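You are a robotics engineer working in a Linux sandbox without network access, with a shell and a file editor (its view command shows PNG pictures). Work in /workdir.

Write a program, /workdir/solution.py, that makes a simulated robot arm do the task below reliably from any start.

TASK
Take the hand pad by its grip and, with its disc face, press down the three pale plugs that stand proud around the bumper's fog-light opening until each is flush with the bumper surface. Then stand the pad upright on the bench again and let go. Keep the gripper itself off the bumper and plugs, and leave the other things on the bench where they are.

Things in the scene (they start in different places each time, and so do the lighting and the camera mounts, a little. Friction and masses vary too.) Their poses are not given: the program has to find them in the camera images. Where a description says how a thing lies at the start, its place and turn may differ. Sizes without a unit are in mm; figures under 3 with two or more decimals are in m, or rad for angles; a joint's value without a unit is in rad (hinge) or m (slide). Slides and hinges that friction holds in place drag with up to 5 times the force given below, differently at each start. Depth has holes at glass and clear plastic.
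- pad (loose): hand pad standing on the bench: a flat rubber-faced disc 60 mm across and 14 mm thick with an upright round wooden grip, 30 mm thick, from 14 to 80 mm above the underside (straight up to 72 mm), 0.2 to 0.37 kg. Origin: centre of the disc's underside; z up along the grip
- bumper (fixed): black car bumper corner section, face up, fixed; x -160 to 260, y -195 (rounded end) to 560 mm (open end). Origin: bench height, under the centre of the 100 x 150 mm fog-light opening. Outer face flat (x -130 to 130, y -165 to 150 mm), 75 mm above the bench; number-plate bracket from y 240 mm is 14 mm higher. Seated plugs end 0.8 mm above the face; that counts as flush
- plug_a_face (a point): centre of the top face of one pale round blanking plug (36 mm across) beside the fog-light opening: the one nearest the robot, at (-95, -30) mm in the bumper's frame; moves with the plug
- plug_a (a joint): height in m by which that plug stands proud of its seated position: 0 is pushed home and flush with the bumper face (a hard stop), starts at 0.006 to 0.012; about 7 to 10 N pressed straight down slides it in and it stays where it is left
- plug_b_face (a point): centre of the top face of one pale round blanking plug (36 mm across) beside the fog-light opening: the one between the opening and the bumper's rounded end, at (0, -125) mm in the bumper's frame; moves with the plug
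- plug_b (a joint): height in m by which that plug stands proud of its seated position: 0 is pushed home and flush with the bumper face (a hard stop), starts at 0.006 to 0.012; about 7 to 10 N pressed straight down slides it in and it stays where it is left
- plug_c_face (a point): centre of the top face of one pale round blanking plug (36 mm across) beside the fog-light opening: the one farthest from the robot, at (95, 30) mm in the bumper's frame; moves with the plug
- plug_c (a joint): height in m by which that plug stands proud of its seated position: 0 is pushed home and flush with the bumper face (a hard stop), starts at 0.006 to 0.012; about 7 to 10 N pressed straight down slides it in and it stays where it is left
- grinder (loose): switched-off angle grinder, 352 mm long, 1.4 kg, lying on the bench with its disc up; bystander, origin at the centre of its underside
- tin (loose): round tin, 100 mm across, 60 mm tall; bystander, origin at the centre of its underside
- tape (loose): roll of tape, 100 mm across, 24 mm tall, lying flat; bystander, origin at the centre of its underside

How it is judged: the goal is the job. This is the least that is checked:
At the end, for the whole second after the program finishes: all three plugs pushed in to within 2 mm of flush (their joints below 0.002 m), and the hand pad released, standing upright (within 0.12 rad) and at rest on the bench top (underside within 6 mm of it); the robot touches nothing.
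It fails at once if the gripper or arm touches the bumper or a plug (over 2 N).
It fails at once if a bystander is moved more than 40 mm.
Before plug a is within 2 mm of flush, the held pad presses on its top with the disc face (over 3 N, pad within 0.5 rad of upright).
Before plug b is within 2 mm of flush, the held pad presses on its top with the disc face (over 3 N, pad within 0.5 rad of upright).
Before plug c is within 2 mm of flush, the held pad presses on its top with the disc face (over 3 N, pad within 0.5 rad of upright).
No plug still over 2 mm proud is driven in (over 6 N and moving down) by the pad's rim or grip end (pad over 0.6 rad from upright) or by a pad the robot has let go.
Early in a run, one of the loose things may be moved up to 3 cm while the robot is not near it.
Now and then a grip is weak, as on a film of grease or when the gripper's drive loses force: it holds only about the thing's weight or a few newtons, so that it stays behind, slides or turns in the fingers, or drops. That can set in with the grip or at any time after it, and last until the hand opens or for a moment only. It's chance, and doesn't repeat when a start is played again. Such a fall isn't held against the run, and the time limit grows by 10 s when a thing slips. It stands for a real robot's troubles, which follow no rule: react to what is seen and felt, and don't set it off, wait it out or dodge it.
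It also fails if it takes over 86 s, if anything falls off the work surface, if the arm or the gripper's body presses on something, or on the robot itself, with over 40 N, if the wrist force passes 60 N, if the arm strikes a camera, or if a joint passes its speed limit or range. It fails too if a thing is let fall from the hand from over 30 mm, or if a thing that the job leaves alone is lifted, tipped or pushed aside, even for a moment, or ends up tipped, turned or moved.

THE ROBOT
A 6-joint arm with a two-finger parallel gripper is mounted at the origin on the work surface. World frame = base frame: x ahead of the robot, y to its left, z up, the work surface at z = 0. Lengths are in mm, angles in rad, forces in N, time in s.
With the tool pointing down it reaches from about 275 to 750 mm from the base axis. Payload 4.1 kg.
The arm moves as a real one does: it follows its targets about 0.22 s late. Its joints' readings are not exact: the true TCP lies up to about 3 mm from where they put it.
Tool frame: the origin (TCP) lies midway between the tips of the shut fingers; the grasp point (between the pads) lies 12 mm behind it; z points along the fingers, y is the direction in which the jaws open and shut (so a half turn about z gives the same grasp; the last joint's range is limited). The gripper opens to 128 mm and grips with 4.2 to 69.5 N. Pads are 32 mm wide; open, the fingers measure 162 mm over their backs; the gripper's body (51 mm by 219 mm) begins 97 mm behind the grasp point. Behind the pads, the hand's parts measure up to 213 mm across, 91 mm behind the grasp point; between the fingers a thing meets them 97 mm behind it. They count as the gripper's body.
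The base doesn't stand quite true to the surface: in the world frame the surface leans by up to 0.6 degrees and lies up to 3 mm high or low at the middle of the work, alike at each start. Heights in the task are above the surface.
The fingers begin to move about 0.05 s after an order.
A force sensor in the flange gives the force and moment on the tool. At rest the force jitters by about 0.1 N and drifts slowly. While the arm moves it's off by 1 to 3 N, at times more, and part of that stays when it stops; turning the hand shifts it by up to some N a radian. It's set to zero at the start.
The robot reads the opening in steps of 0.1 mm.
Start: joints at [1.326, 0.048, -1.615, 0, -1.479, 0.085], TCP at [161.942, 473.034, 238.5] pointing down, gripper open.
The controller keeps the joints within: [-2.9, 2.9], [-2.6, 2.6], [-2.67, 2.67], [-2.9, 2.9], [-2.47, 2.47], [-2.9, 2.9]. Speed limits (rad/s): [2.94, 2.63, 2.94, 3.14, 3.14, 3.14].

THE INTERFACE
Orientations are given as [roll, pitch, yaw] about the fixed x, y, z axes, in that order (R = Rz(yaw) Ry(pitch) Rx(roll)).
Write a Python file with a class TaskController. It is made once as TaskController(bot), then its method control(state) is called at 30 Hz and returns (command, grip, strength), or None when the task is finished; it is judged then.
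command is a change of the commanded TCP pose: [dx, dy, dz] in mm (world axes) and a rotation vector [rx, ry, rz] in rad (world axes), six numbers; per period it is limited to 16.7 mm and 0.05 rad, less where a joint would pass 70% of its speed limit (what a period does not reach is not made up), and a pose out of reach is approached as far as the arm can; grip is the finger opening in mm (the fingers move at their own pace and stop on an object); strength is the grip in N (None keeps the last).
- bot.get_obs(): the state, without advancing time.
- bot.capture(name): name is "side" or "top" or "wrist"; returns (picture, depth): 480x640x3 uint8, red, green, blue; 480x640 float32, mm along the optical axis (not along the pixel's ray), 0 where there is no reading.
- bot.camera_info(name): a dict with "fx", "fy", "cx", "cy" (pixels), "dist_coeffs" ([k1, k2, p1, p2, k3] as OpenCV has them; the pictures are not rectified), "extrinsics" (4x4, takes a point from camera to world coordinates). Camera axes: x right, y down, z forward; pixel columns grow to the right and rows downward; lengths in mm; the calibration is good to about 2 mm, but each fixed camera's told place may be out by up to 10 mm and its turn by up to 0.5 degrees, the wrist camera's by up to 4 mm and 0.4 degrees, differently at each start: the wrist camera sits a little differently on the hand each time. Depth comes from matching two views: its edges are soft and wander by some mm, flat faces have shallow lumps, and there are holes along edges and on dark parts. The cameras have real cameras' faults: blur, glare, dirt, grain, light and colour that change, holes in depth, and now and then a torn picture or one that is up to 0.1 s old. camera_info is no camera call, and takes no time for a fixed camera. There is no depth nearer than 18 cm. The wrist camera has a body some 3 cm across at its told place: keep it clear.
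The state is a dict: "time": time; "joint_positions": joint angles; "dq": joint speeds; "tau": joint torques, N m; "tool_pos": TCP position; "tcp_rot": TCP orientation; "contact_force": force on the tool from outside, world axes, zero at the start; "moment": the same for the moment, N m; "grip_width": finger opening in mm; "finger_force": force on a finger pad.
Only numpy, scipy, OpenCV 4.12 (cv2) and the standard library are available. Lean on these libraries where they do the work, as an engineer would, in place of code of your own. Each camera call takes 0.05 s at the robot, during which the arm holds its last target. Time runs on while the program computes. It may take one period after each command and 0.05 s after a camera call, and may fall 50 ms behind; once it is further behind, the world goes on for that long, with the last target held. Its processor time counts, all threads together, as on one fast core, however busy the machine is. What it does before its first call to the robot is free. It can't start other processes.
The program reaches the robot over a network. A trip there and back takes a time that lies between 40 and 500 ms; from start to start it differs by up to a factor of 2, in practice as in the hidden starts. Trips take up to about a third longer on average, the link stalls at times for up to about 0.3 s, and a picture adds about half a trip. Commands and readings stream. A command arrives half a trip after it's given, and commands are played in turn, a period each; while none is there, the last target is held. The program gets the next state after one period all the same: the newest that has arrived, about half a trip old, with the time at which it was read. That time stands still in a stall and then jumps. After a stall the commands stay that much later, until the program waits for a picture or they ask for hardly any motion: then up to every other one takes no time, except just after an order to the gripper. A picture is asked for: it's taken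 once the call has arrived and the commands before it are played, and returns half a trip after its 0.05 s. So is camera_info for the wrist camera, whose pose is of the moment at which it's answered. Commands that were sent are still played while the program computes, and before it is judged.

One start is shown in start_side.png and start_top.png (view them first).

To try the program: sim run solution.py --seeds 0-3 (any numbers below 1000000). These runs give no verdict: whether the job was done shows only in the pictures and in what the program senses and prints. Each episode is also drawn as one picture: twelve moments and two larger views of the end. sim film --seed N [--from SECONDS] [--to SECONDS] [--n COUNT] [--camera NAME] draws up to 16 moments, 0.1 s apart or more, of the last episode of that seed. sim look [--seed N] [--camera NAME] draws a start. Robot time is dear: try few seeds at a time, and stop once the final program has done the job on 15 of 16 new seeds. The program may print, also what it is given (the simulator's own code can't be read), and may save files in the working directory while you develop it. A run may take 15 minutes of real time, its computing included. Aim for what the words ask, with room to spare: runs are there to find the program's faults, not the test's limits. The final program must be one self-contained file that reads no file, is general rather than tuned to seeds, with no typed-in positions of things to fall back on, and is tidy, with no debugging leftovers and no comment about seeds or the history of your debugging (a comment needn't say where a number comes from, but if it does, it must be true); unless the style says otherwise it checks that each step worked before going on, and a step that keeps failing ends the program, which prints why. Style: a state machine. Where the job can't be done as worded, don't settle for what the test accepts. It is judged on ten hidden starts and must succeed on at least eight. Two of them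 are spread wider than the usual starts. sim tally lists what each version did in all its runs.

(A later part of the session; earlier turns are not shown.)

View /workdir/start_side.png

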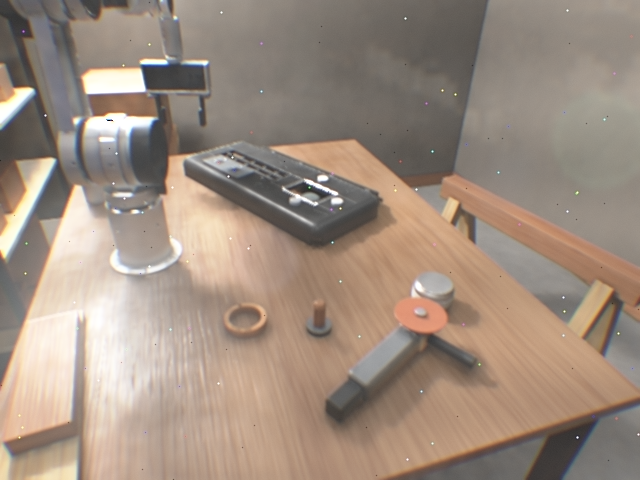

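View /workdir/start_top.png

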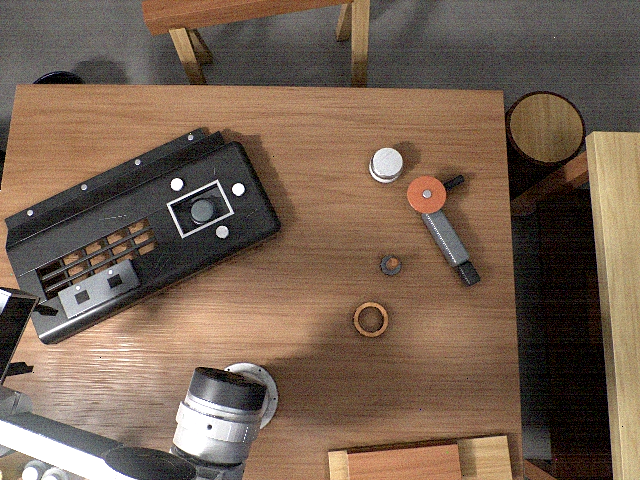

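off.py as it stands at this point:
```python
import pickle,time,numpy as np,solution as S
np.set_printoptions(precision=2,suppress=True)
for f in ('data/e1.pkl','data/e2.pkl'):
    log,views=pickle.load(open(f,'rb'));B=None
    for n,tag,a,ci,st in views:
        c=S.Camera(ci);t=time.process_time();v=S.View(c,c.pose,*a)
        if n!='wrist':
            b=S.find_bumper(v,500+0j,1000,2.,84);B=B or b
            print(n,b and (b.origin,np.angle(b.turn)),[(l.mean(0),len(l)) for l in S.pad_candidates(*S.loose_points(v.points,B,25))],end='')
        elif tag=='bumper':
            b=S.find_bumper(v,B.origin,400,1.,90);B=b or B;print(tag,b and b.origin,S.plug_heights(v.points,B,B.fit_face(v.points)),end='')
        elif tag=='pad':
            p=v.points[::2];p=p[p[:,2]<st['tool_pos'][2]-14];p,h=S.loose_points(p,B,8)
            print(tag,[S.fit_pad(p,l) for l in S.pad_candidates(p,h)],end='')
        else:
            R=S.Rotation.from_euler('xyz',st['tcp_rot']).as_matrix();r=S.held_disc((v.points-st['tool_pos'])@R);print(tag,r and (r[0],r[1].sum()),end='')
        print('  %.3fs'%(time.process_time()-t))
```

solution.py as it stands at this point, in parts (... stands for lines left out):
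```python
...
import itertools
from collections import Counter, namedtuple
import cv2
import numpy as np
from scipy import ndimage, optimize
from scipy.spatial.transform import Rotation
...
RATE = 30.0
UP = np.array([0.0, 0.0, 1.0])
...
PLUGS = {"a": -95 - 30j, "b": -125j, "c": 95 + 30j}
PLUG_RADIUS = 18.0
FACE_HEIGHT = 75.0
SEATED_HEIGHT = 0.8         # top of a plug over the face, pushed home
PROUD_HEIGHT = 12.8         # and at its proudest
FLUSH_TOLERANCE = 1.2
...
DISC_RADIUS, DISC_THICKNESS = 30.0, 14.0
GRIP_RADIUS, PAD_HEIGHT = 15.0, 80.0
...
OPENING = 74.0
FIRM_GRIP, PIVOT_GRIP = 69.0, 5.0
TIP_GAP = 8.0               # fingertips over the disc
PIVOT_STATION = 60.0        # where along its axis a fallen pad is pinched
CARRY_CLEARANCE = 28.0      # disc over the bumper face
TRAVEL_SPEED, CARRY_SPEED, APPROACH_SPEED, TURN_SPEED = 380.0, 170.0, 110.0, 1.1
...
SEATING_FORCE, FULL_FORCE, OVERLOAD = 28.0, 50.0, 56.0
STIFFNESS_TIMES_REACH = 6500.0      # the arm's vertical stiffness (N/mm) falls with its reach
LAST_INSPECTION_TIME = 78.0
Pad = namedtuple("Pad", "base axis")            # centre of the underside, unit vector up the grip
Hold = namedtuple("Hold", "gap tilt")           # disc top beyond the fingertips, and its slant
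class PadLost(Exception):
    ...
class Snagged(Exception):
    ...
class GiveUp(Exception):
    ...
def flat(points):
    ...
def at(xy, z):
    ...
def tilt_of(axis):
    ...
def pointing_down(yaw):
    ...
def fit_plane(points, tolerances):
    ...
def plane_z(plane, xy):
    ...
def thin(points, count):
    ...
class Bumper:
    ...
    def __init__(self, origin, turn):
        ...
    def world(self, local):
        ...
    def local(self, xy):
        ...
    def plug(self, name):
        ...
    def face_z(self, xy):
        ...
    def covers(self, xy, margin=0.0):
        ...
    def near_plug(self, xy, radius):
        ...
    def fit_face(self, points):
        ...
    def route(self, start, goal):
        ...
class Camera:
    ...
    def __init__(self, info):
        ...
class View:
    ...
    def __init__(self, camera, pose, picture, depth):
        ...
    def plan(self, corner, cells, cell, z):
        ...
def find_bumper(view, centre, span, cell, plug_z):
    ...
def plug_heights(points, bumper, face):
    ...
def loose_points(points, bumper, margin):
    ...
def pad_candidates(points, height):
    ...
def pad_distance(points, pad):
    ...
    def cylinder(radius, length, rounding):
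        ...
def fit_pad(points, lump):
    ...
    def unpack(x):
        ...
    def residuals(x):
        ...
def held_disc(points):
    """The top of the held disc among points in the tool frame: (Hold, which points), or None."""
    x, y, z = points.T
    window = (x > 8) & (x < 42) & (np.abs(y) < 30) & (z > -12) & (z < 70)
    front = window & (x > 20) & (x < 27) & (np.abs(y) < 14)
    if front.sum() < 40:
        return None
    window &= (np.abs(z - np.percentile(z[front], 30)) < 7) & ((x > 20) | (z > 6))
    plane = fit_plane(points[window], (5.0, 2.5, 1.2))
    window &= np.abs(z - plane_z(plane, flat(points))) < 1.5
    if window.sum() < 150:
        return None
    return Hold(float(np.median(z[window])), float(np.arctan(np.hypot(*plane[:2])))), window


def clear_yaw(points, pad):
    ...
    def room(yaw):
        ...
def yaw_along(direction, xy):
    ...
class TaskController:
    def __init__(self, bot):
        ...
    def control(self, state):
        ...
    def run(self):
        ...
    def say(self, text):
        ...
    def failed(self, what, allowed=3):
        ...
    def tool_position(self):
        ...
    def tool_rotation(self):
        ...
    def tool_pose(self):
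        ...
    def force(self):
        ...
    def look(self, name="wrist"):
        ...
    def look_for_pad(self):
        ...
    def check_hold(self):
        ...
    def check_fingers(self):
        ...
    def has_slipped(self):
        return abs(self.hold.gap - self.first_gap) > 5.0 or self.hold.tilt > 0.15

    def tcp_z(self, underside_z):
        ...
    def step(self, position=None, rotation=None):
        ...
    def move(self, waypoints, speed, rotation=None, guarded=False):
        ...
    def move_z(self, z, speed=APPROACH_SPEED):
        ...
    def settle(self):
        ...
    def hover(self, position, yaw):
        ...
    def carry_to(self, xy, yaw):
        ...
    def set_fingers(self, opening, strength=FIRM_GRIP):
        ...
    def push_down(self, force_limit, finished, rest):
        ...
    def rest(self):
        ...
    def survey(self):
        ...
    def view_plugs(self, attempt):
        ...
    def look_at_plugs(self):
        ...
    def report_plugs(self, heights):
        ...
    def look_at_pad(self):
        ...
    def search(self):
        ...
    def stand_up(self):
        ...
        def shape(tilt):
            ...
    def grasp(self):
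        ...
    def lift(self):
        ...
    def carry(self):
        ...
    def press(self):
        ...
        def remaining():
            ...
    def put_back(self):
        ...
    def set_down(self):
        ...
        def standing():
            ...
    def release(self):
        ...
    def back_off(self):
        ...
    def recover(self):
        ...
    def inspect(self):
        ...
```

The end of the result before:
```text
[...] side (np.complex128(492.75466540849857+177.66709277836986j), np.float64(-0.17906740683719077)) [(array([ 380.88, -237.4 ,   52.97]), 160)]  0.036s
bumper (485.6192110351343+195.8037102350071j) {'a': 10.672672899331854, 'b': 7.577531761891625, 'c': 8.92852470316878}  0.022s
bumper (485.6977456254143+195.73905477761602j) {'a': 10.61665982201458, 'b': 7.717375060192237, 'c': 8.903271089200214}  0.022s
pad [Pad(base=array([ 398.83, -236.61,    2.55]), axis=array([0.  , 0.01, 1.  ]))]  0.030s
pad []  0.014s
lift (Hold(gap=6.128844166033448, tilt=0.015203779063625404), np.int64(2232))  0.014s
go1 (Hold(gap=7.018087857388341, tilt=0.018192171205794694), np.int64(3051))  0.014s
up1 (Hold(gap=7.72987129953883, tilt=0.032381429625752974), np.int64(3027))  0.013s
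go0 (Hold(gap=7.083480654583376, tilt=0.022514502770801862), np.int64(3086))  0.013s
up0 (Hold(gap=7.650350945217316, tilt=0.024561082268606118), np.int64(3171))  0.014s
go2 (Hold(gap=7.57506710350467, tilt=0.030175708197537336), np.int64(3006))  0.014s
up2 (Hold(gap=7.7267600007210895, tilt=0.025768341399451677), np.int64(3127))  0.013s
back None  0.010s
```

```bash
cd /workdir; python3 - <<'E'
s=open('solution.py').read()
s=s.replace("""    window &= (np.abs(z - np.percentile(z[front], 30)) < 7) & ((x > 20) | (z > 6))
""","""    beyond = z - np.percentile(z[front], 30)
    window &= (np.abs(beyond) < 7) & ((x > 20) | (beyond > -3))     # leave out the fingertips
""").replace("self.hold.tilt > 0.15","self.hold.tilt > 0.2")
open('solution.py','w').write(s)
E
OMP_NUM_THREADS=1 python3 off.py | grep Hold
cat > dev.py <<'E'
import pickle,os,time
exec(open('/workdir/solution.py').read())
Base=TaskController
class Rec:
    def __init__(s,bot): s.bot=bot;s.views=[]
    def capture(s,n):
        a=s.bot.capture(n);s.views.append((n,s.tag,a,s.bot.get_obs()));return a
    def __getattr__(s,k): return getattr(s.bot,k)
class Logged(Base):
    def __init__(s,bot):
        s.log=[];s.lines=[];super().__init__(Rec(bot))
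        s.id='%d'%(time.time()*10%1e6);print('id',s.id)
    def say(s,t):
        if not t.startswith(' '): s.bot.tag=t
        super().say(t)
    def check_hold(s):
        r=super().check_hold();s.say('  hold %.1f %.2f'%s.hold);return r
    def control(s,st):
        r=super().control(st);s.log.append((s.bot.tag,s.position.copy(),st))
        if r is None: pickle.dump((s.log,s.bot.views,{k:(c.matrix,c.distortion,c.pose) for k,c in s.cameras.items()},s.hand_eye,(s.bumper.origin,s.bumper.turn,s.bumper.face)),open('/workdir/data/r%s.pkl'%s.id,'wb'))
        return r
TaskController=Logged
E
sim run dev.py --seeds 2-5
```

```text
lift (Hold(gap=4.248815717452612, tilt=0.043314575175819714), np.int64(2761))  0.012s
go1 (Hold(gap=4.958535065093289, tilt=0.04153882756861057), np.int64(2846))  0.011s
up1 (Hold(gap=3.990064771326317, tilt=0.0397070840031005), np.int64(2882))  0.012s
go0 (Hold(gap=4.908103065654865, tilt=0.04490561587109145), np.int64(2658))  0.011s
up0 (Hold(gap=3.9918724198355333, tilt=0.038598387046392346), np.int64(2906))  0.011s
go2 (Hold(gap=5.595305464843682, tilt=0.04264273942705471), np.int64(2879))  0.014s
up2 (Hold(gap=3.4612742186326804, tilt=0.03840772826727449), np.int64(2826))  0.012s
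lift (Hold(gap=5.866048588877294, tilt=0.03767604224430491), np.int64(3240))  0.013s
go1 (Hold(gap=6.979041067868975, tilt=0.030303468956710246), np.int64(3196))  0.013s
up1 (Hold(gap=7.726432039696917, tilt=0.036768944245135056), np.int64(3026))  0.012s
go0 (Hold(gap=7.052093737600764, tilt=0.03413484980847457), np.int64(3199))  0.012s
up0 (Hold(gap=7.64857166134533, tilt=0.02826286800332672), np.int64(3172))  0.014s
go2 (Hold(gap=7.571620168470676, tilt=0.034666707170796916), np.int64(3016))  0.013s
up2 (Hold(gap=7.725767776573003, tilt=0.02835683329346011), np.int64(3132))  0.011s
seed 2: ran (57.63 s, 0.19 s of it while the program computed)
  peaks (forces smoothed over 0.04 s; joint_speed as a share of its limit): {'wrist_N': 30.77, 'joint_speed': 0.35}
  printed:
    id 141804
      0.2 s  survey
      0.6 s  look_at_plugs
      4.5 s    proud by a: 7.9 mm, b: 8.9 mm, c: 11.3 mm
      4.5 s  look_at_pad
      7.5 s    pad at [ 415. -403.    3.], tilted 0.01 rad
      7.5 s  grasp
     11.6 s  lift
     12.8 s    hold 8.4 0.04
     12.8 s  carry
     17.5 s    hold 8.4 0.04
     17.5 s  press
     23.1 s    hold 8.4 0.04
     23.1 s    plug a: -0.2 mm proud under 25 N
     23.1 s  lift
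     24.2 s    hold 8.4 0.04
     24.2 s  carry
     26.2 s    hold 8.4 0.04
     26.2 s  press
     31.2 s    hold 8.4 0.05
     31.2 s    plug b: -0.2 mm proud under 27 N
     31.2 s  lift
     32.4 s    hold 8.5 0.05
     32.4 s  carry
     34.7 s    hold 8.5 0.04
     34.7 s  press
     39.1 s    hold 8.5 0.04
     39.1 s    plug c: -0.1 mm proud under 23 N
     39.1 s  lift
     40.3 s    hold 8.5 0.04
     40.3 s  put_back
     44.3 s    hold 8.4 0.04
     44.3 s  set_down
     47.5 s    down -1.1 mm from the expected height
     48.0 s  release
     49.6 s  look_at_pad
     52.3 s    pad at [ 411. -401.    3.], tilted 0.01 rad
     52.3 s  inspect
     56.1 s    proud by a: -0.1 mm, b: -0.1 mm, c: -0.0 mm
     56.1 s  DONE: the plugs are flush and the pad stands on the bench
seed 3: ran (53.13 s, 0.3 s of it while the program computed)
  peaks (forces smoothed over 0.04 s; joint_speed as a share of its limit): {'wrist_N': 41.08, 'joint_speed': 0.3}
  printed:
    id 141804
      0.2 s  survey
      0.5 s  look_at_plugs
      4.2 s    proud by a: 6.2 mm, b: 11.7 mm, c: 7.7 mm
      4.2 s  look_at_pad
      6.8 s    pad at [ 339. -298.    5.], tilted 0.01 rad
      6.8 s  grasp
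     10.0 s  lift
     11.1 s    hold 8.5 0.05
     11.1 s  carry
     15.4 s    hold 8.5 0.04
     15.4 s  press
     20.2 s    hold 8.5 0.05
     20.2 s    plug a: -0.2 mm proud under 26 N
     20.2 s  lift
     21.3 s    hold 8.5 0.04
     21.3 s  carry
     23.2 s    hold 8.5 0.04
     23.2 s  press
     27.6 s    hold 8.5 0.04
     27.6 s    plug b: -0.3 mm proud under 27 N
     27.6 s  lift
     28.7 s    hold 8.5 0.04
     28.7 s  carry
     31.0 s    hold 8.5 0.04
     31.0 s  press
     35.1 s    hold 8.6 0.05
     35.1 s    plug c: -0.4 mm proud under 24 N
     35.1 s  lift
     36.2 s    hold 8.5 0.04
     36.2 s  put_back
     40.6 s    hold 8.5 0.05
     40.6 s  set_down
     43.9 s    down -1.4 mm from the expected height
     44.4 s  release
     46.0 s  look_at_pad
     47.7 s    pad at [ 340. -298.    5.], tilted 0.00 rad
     47.7 s  inspect
     51.6 s    proud by a: 0.3 mm, b: -0.1 mm, c: -0.2 mm
     51.6 s  DONE: the plugs are flush and the pad stands on the bench
seed 4: ran (51.75 s, 0.23 s of it while the program computed)
  peaks (forces smoothed over 0.04 s; joint_speed as a share of its limit): {'wrist_N': 29.12, 'joint_speed': 0.27}
  printed:
    id 141805
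      0.1 s  survey
      0.4 s  look_at_plugs
      3.9 s    proud by a: 10.2 mm, b: 11.5 mm, c: 10.1 mm
      3.9 s  look_at_pad
      7.0 s    pad at [ 480. -419.   -1.], tilted 0.00 rad
      7.0 s  grasp
     10.1 s  lift
     11.1 s    hold 8.6 0.06
     11.1 s  carry
     16.5 s    hold 8.5 0.05
     16.5 s  press
     20.7 s    hold 8.4 0.05
     20.7 s    plug a: -0.1 mm proud under 25 N
     20.7 s  lift
     21.7 s    hold 8.5 0.05
     21.7 s  carry
     23.5 s    hold 8.5 0.05
     23.5 s  press
     27.3 s    hold 8.5 0.06
     27.3 s    plug b: -0.3 mm proud under 27 N
     27.3 s  lift
     28.4 s    hold 8.5 0.06
     28.4 s  carry
     30.5 s    hold 8.6 0.06
     30.5 s  press
     34.0 s    hold 8.5 0.06
     34.0 s    plug c: -0.3 mm proud under 24 N
     34.0 s  lift
     35.1 s    hold 8.6 0.07
     35.1 s  put_back
     39.8 s    hold 8.6 0.08
     39.8 s  set_down
     42.8 s    down -2.2 mm from the expected height
     43.3 s  release
     44.9 s  look_at_pad
     46.2 s    pad at [ 481. -419.   -1.], tilted 0.00 rad
     46.2 s  inspect
     50.3 s    proud by a: -0.1 mm, b: -0.3 mm, c: 0.1 mm
     50.3 s  DONE: the plugs are flush and the pad stands on the bench
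seed 5: ran (51.58 s, 0.2 s of it while the program computed)
  peaks (forces smoothed over 0.04 s; joint_speed as a share of its limit): {'wrist_N': 34.08, 'joint_speed': 0.34}
  printed:
    id 141804
      0.1 s  survey
      0.5 s  look_at_plugs
      4.0 s    proud by a: 9.3 mm, b: 7.5 mm, c: 11.3 mm
      4.0 s  look_at_pad
      6.6 s    pad at [ 498. -245.    1.], tilted 0.01 rad
      6.6 s  grasp
     10.4 s  lift
     11.5 s    hold 8.1 0.07
     11.5 s  carry
     15.8 s    hold 8.0 0.05
     15.8 s  press
     20.3 s    hold 8.0 0.07
     20.3 s    plug a: -0.2 mm proud under 27 N
     20.3 s  lift
     21.4 s    hold 8.0 0.06
     21.4 s  carry
     23.3 s    hold 8.0 0.06
     23.3 s  press
     27.7 s    hold 8.1 0.06
     27.7 s    plug b: -0.3 mm proud under 27 N
     27.7 s  lift
     28.8 s    hold 8.0 0.06
     28.8 s  carry
     31.0 s    hold 8.1 0.06
     31.0 s  press
     35.1 s    hold 8.1 0.06
     35.1 s    plug c: -0.4 mm proud under 25 N
     35.1 s  lift
     36.2 s    hold 8.1 0.05
     36.2 s  put_back
     39.2 s    hold 8.1 0.06
     39.2 s  set_down
     42.3 s    down -1.3 mm from the expected height
     42.9 s  release
     44.5 s  look_at_pad
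     46.8 s    pad at [ 498. -245.    1.], tilted 0.00 rad
     46.8 s  inspect
     50.1 s    proud by a: -0.2 mm, b: -0.1 mm, c: -0.0 mm
     50.1 s  DONE: the plugs are flush and the pad stands on the bench
seed 2 drawn, picture: /workdir/pics/film_7_2.png
seed 3 drawn, picture: /workdir/pics/film_7_3.png
seed 4 drawn, picture: /workdir/pics/film_7_4.png
seed 5 drawn, picture: /workdir/pics/film_7_5.png
4 run
```

View /workdir/pics/film_7_3.png

```bash
cd /workdir; sed -i "s/s.id='%d'%(time.time()\*10%1e6)/s.id=os.urandom(2).hex()/" dev.py; ls data; cat > pl.py <<'E'
import pickle,sys,numpy as np
log=pickle.load(open(sys.argv[1],'rb'))[0];a,b,n=map(float,sys.argv[2:5])
for i,(tag,p,st) in enumerate(log):
    if a<st['time']<b and i%n==0: print(tag,'%.2f'%st['time'],p.round(1),st['tool_pos'].round(1),st['contact_force'].round(1),round(st['grip_width'],1),round(st['finger_force'],1))
E
python3 pl.py data/r141804.pkl 15 24 3;python3 pl.py data/r141805.pkl 16 22 4
```

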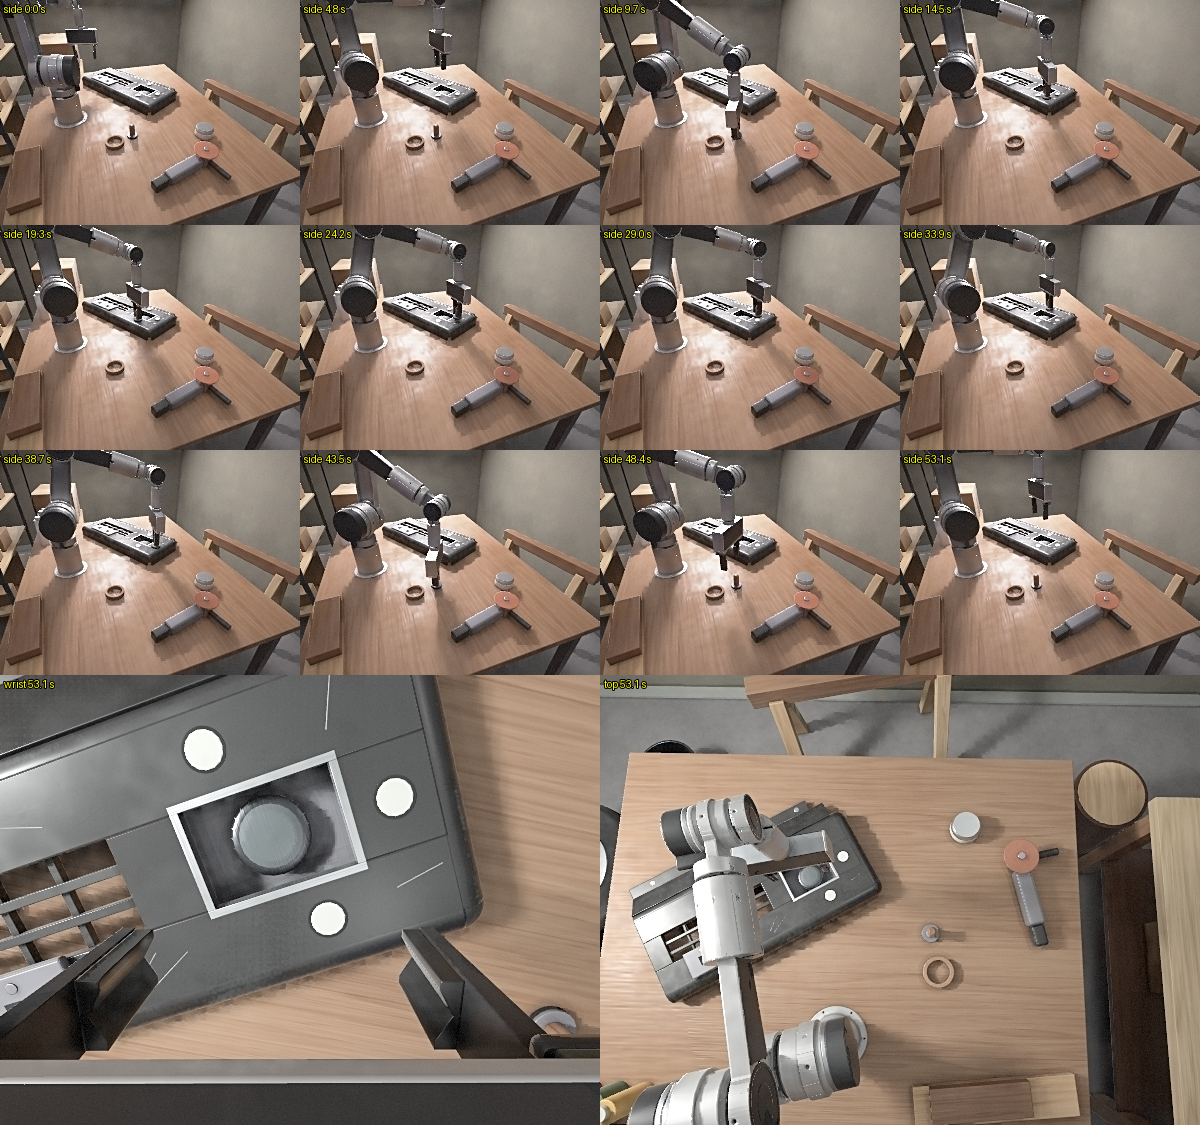

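```text
e1.pkl
e2.pkl
p0_1185.pkl
r141804.pkl
r141805.pkl
carry 15.09 [ 427.8 -256.3  130. ] [ 421.2 -330.4  130.8] [-4.3  1.2 -2.7] 28.9 69.0
carry 15.19 [ 429.3 -239.4  130. ] [ 422.7 -313.6  130.8] [-1.9  2.3 -4.6] 28.9 69.0
carry 15.29 [ 430.8 -222.5  130. ] [ 424.1 -296.7  130.8] [-2.8  0.2 -2.5] 28.9 69.0
carry 15.38 [ 432.3 -205.6  130. ] [ 425.5 -281.2  130.8] [-2.8  0.4 -2.2] 28.9 69.0
carry 15.49 [ 433.8 -188.7  130. ] [ 427.1 -263.   130.8] [-2.9  0.2 -2.4] 28.9 69.0
carry 15.59 [ 435.3 -171.8  130. ] [ 428.6 -246.1  130.8] [-2.1 -0.6 -2.9] 28.9 69.0
carry 15.69 [ 436.8 -154.8  130. ] [ 430.  -229.2  130.8] [-2.6  0.5 -2.4] 28.9 69.0
carry 15.78 [ 438.3 -137.9  130. ] [ 431.4 -213.8  130.8] [-2.7  0.4 -1.7] 28.9 69.0
carry 15.88 [ 439.8 -121.   130. ] [ 432.9 -196.9  130.8] [-2.   0.1 -2.3] 28.9 69.0
carry 15.99 [ 441.3 -104.1  130. ] [ 434.5 -178.6  130.8] [-2.5 -2.2 -3. ] 28.9 69.0
carry 16.09 [442.8 -87.2 130. ] [ 436.  -161.7  130.8] [-2.6  1.3 -2.6] 28.9 69.0
carry 16.19 [444.3 -70.3 130. ] [ 437.4 -144.9  130.8] [-1.7 -0.7 -3.7] 28.9 69.0
carry 16.29 [446.  -53.4 130. ] [ 438.9 -128.   130.8] [-1.1 -0.3 -3.1] 28.9 69.0
carry 16.38 [448.  -36.6 130. ] [ 440.3 -112.5  130.8] [-2.1 -2.3 -2.3] 28.9 69.0
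carry 16.49 [450.6 -19.8 130. ] [441.9 -94.3 130.8] [-1.4 -2.8 -3.9] 28.9 69.0
carry 16.59 [453.4  -3.1 130. ] [443.4 -77.4 130.8] [-1.1 -2.3 -2.9] 28.9 69.0
carry 16.69 [456.3  13.6 130. ] [445.1 -60.6 130.8] [-3.1 -0.7 -4.3] 28.9 69.0
carry 16.78 [459.   29.2 130. ] [446.7 -45.2 130.8] [-3.2 -2.2 -3.9] 28.9 69.0
carry 16.89 [461.   40.7 130. ] [448.8 -27.  130.8] [-2.7 -2.3 -1.3] 28.9 69.0
carry 16.99 [461.9  45.9 130. ] [451.4 -10.3 130.9] [-0.6 -1.8 -4.7] 28.9 69.0
carry 17.09 [462.1  47.  130. ] [454.2   6.2 130.9] [-1.2  0.4 -3.1] 28.9 69.0
press 17.57 [462.1  47.1 129.9] [461.6  46.  130.5] [-0.9 -1.1 -3.6] 28.9 69.0
press 17.67 [462.1  47.1 129.3] [461.9  46.4 130.5] [-1.2 -1.5 -3.5] 28.9 69.0
press 17.77 [462.1  47.1 126.8] [462.1  46.8 130.6] [-1.2 -1.3 -3.7] 28.9 69.0
press 17.87 [462.1  47.1 122.4] [462.2  47.1 130.6] [-1.2 -1.2 -3.2] 28.9 69.0
press 17.97 [462.1  47.1 119. ] [462.3  47.3 130.5] [-1.2 -1.4 -3.4] 28.9 69.0
press 18.06 [462.1  47.1 117.9] [462.7  47.5 130.2] [-1.2 -1.4 -2.7] 28.9 69.0
press 18.17 [462.1  47.1 117.8] [463.4  47.8 128.6] [-0.2 -1.1 -2.3] 28.9 69.0
press 18.26 [462.1  47.1 117.8] [463.   47.7 125.2] [-0.3 -0.4 -2.1] 28.9 69.0
press 18.37 [462.1  47.1 117.8] [461.8  47.5 120.9] [-1.4 -0.8 -2.6] 28.9 69.0
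press 18.47 [462.1  47.1 117.8] [461.5  47.5 118.8] [-1.3 -0.6 -2.8] 28.9 69.0
press 18.57 [462.1  47.1 117.8] [462.   47.6 118.5] [-1.1 -0.4 -3.3] 28.9 69.0
press 18.67 [462.1  47.1 117.8] [462.3  47.6 118.5] [-1.  -0.9 -3.1] 28.9 69.0
press 18.77 [462.1  47.1 116.6] [462.4  47.7 118.5] [-1.  -0.8 -3.1] 28.9 69.0
press 18.86 [462.1  47.1 115.4] [462.4  47.7 118.4] [-1.1 -0.6 -3. ] 28.9 69.0
press 18.96 [462.1  47.1 114.2] [462.3  47.7 118.3] [-1.2 -0.4 -3.1] 28.9 69.0
press 19.07 [462.1  47.1 114. ] [462.4  47.7 118.2] [-1.5 -0.8 -3.1] 28.9 69.0
press 19.17 [462.1  47.1 113.5] [462.6  47.7 117.8] [-1.5 -0.3 -3. ] 28.9 69.0
press 19.27 [462.1  47.1 112.5] [462.5  47.6 116.8] [-1.2 -1.  -2.8] 28.9 69.0
press 19.36 [462.1  47.1 111.4] [462.3  47.6 115.6] [-0.9 -0.8 -3.5] 28.9 69.0
press 19.47 [462.1  47.1 110.4] [462.1  47.5 114.6] [-0.5 -0.7 -3.2] 28.9 69.0
press 19.57 [462.1  47.1 109.9] [462.3  47.6 114.2] [-1.2 -0.7 -3.4] 28.9 69.0
press 19.66 [462.1  47.1 109.4] [462.4  47.6 113.6] [-1.  -0.7 -3.1] 28.9 69.0
press 19.77 [462.1  47.1 108.3] [462.4  47.6 112.5] [-0.6 -0.9 -2.9] 28.9 69.0
press 19.87 [462.1  47.1 107.2] [462.2  47.6 111.4] [-1.4 -0.7 -3.4] 28.9 69.0
press 19.97 [462.1  47.1 106.4] [462.2  47.5 110.6] [-0.8 -0.5 -3.8] 28.9 69.0
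press 20.07 [462.1  47.1 105.9] [462.3  47.6 110.1] [-2.1 -0.9  3.7] 28.9 69.0
press 20.17 [462.1  47.1 105.8] [462.7  47.5 110. ] [-3.5 -1.1  8.3] 28.9 69.0
press 20.27 [462.1  47.1 105.2] [463.1  47.6 109.4] [-3.4 -0.7  8.3] 28.9 69.0
press 20.37 [462.1  47.1 104.3] [463.1  47.6 108.6] [-3.1 -1.   8.3] 28.9 69.0
press 20.47 [462.1  47.1 103.6] [463.1  47.6 107.9] [-2.5 -0.7  8.6] 28.9 69.0
press 20.57 [462.1  47.1 103.3] [463.1  47.6 107.5] [-2.7 -1.   8.1] 28.9 69.0
press 20.67 [462.1  47.1 102.8] [463.1  47.6 107.1] [-2.7 -0.8  8.7] 28.9 69.0
press 20.76 [462.1  47.1 102.2] [463.1  47.6 106.4] [-3.  -0.6  9. ] 28.9 69.0
press 20.87 [462.1  47.1 101.6] [463.1  47.6 105.7] [-2.8 -1.3  8.6] 28.9 69.0
press 20.97 [462.1  47.1 101.6] [463.1  47.6 105.1] [-2.6 -0.8  8.9] 28.9 69.0
press 21.07 [462.1  47.1 101.6] [463.1  47.6 104.7] [-3.   0.2  8.8] 28.9 69.0
press 21.17 [462.1  47.1 101.4] [463.1  47.6 104.1] [-3.1 -0.3  9.1] 28.9 69.0
press 21.27 [462.1  47.1 100.9] [463.1  47.6 103.6] [-2.9 -0.1  8.7] 28.9 69.0
press 21.37 [462.1  47.1 100.7] [463.1  47.6 103.3] [-2.8 -0.2  8.4] 28.9 69.0
press 21.46 [462.1  47.1 100.6] [463.1  47.6 103.3] [-2.8 -0.3  8.6] 28.9 69.0
press 21.57 [462.1  47.1 100.5] [463.1  47.6 103.1] [-3.  -0.5  8.6] 28.9 69.0
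press 21.67 [462.1  47.1 100.1] [463.1  47.6 102.8] [-3.1 -0.4  9.3] 28.9 69.0
press 21.77 [462.1  47.1  99.8] [463.1  47.6 102.5] [-2.7 -0.5  8.9] 28.9 69.0
press 21.87 [462.1  47.1  99.6] [463.1  47.6 102.3] [-2.6 -0.8  8.8] 28.9 69.0
press 21.97 [462.1  47.1  99.5] [463.1  47.6 102.1] [-2.9 -1.   9. ] 28.9 69.0
press 22.07 [462.1  47.1  99.3] [463.1  47.6 102. ] [-3.2 -1.1 14.1] 28.9 69.0
press 22.17 [462.1  47.1  99.3] [463.1  47.6 102. ] [-4.2 -1.2 15.7] 28.9 69.0
press 22.27 [462.1  47.1  99.3] [463.1  47.6 101.9] [-4.9 -1.  17.7] 28.9 69.0
press 22.36 [462.1  47.1  99.3] [463.1  47.6 101.9] [-5.6 -0.9 19.7] 28.9 69.0
press 22.47 [462.1  47.1  99.2] [463.2  47.6 101.9] [-6.  -0.8 21. ] 28.9 69.0
press 22.57 [462.1  47.1  99.2] [463.2  47.6 101.9] [-6.4 -0.9 21.5] 28.9 69.0
press 22.67 [462.1  47.1  99.2] [463.2  47.6 101.9] [-6.5 -0.8 21.9] 28.9 69.0
lift 23.13 [462.1  47.1  99.4] [463.2  47.6 101.9] [-6.8 -0.9 22.5] 28.9 69.0
lift 23.23 [462.1  47.1 100.7] [463.2  47.6 101.9] [-6.7 -0.8 22.6] 28.9 69.0
lift 23.32 [462.1  47.1 105.3] [463.2  47.6 101.9] [-6.7 -1.  22.4] 28.9 69.0
lift 23.43 [462.1  47.1 113.5] [463.2  47.6 101.9] [-6.7 -1.  22.4] 28.9 69.0
lift 23.53 [462.1  47.1 122.4] [463.2  47.6 101.9] [-6.6 -1.  22.6] 28.9 69.0
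lift 23.63 [462.1  47.1 128.3] [463.   47.5 102. ] [-1.1 -0.6  2.7] 28.9 69.0
lift 23.73 [462.1  47.1 130.5] [461.2  47.2 103.5] [-0.6 -1.2 -3.6] 28.9 69.0
lift 23.83 [462.1  47.1 130.8] [460.6  47.1 109.5] [-1.  -1.4 -3.4] 28.9 69.0
carry 16.10 [452.8 176.9 125.6] [453.9 128.1 126.4] [-0.   2.1 -2.7] 28.9 69.0
carry 16.23 [452.8 179.2 125.6] [453.6 149.9 126.4] [-1.3  1.9 -1.9] 28.9 69.0
press 16.61 [452.8 179.2 125.5] [452.9 177.7 125.9] [ 1.   2.  -2.6] 28.9 69.0
press 16.74 [452.8 179.2 123.6] [452.9 178.5 126.2] [ 0.5  2.2 -2.5] 28.9 69.0
press 16.88 [452.8 179.2 118.1] [453.1 179.  126.5] [ 0.1  1.8 -2.4] 28.9 69.0
press 17.01 [452.8 179.2 114.2] [453.1 179.4 125.9] [-0.1  1.8 -1.9] 28.9 69.0
press 17.14 [452.8 179.2 113.5] [453.7 179.9 122.9] [-0.1  2.3 -1.6] 28.9 69.0
press 17.27 [452.8 179.2 113.5] [452.7 179.5 117.5] [ 0.2  1.9 -2.2] 28.9 69.0
press 17.41 [452.8 179.2 113.5] [452.2 179.3 114.4] [ 0.6  2.2 -2.2] 28.9 69.0
press 17.54 [452.8 179.2 113.5] [452.8 179.6 114.2] [ 0.6  2.8 -1.9] 28.9 69.0
press 17.68 [452.8 179.2 112.3] [453.  179.8 114.2] [ 1.   2.7 -1.8] 28.9 69.0
press 17.81 [452.8 179.2 110.7] [453.1 179.8 114.1] [ 1.   2.8 -1.7] 28.9 69.0
press 17.94 [452.8 179.2 109.4] [453.2 179.8 113.8] [ 0.6  2.9 -2.1] 28.9 69.0
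press 18.07 [452.8 179.2 108.3] [453.2 179.8 112.8] [ 0.4  2.2 -1.6] 28.9 69.0
press 18.21 [452.8 179.2 106.7] [452.9 179.7 111. ] [ 0.2  1.6 -2. ] 28.9 69.0
press 18.34 [452.8 179.2 105.2] [452.9 179.7 109.7] [ 1.   1.5 -2.3] 28.9 69.0
press 18.48 [452.8 179.2 104.3] [453.  179.7 108.7] [-1.8  2.4  9.5] 28.9 69.0
press 18.61 [452.8 179.2 103.7] [453.5 179.9 108.1] [-2.3  0.9 10. ] 28.9 69.0
press 18.74 [452.8 179.2 102.4] [453.5 179.9 106.8] [-2.   1.9  9.9] 28.9 69.0
press 18.88 [452.8 179.2 101.5] [453.5 179.9 105.9] [-2.2  1.7 10.5] 28.9 69.0
press 19.01 [452.8 179.2 100.5] [453.5 179.9 105. ] [-2.   1.6 10.3] 28.9 69.0
press 19.14 [452.8 179.2  99.4] [453.5 179.9 103.9] [-1.9  1.9 10.1] 28.9 69.0
press 19.27 [452.8 179.2  98.5] [453.5 179.9 102.9] [-2.1  2.2  9.8] 28.9 69.0
press 19.41 [452.8 179.2  97.5] [453.5 179.9 101.9] [-2.4  2.  10.3] 28.9 69.0
press 19.54 [452.8 179.2  97.2] [453.5 179.9 100.9] [-2.1  2.8 10.3] 28.9 69.0
press 19.68 [452.8 179.2  97.1] [453.5 179.9  99.9] [-1.9  2.6 10.5] 28.9 69.0
press 19.81 [452.8 179.2  96.4] [453.5 179.9  99.1] [-2.3  3.2 10. ] 28.9 69.0
press 19.94 [452.8 179.2  96.1] [453.5 179.9  98.9] [-2.4  3.1 10.2] 28.9 69.0
press 20.07 [452.8 179.2  95.8] [453.5 179.9  98.6] [-3.3  2.5 16.7] 28.9 69.0
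press 20.21 [452.8 179.2  95.8] [453.6 179.9  98.5] [-4.5  1.7 18.8] 28.9 69.0
press 20.34 [452.8 179.2  95.7] [453.6 180.   98.5] [-5.6  1.4 22.5] 28.9 69.0
lift 20.73 [452.8 179.2  95.9] [453.6 180.   98.5] [-6.4  1.3 24.5] 28.9 69.0
lift 20.86 [452.8 179.2  98.2] [453.6 180.   98.5] [-6.2  1.5 24.7] 28.9 69.0
lift 20.99 [452.8 179.2 106.7] [453.6 180.   98.5] [-6.4  1.2 24.6] 28.9 69.0
lift 21.12 [452.8 179.2 118.2] [453.6 179.9  98.5] [-3.8  2.5 16. ] 28.9 69.0
lift 21.26 [452.8 179.2 125. ] [452.  179.1 100.2] [-0.3  2.9 -2.9] 28.9 69.0
lift 21.39 [452.8 179.2 126.4] [451.9 179.1 109.1] [ 0.   2.3 -2.6] 28.9 69.0
carry 21.77 [452.8 179.  126.4] [453.1 179.7 126.3] [ 0.2  2.6 -1.9] 28.9 69.0
carry 21.91 [452.9 175.3 126.4] [452.7 179.5 126.4] [ 0.1  2.3 -1.9] 28.9 69.0
```

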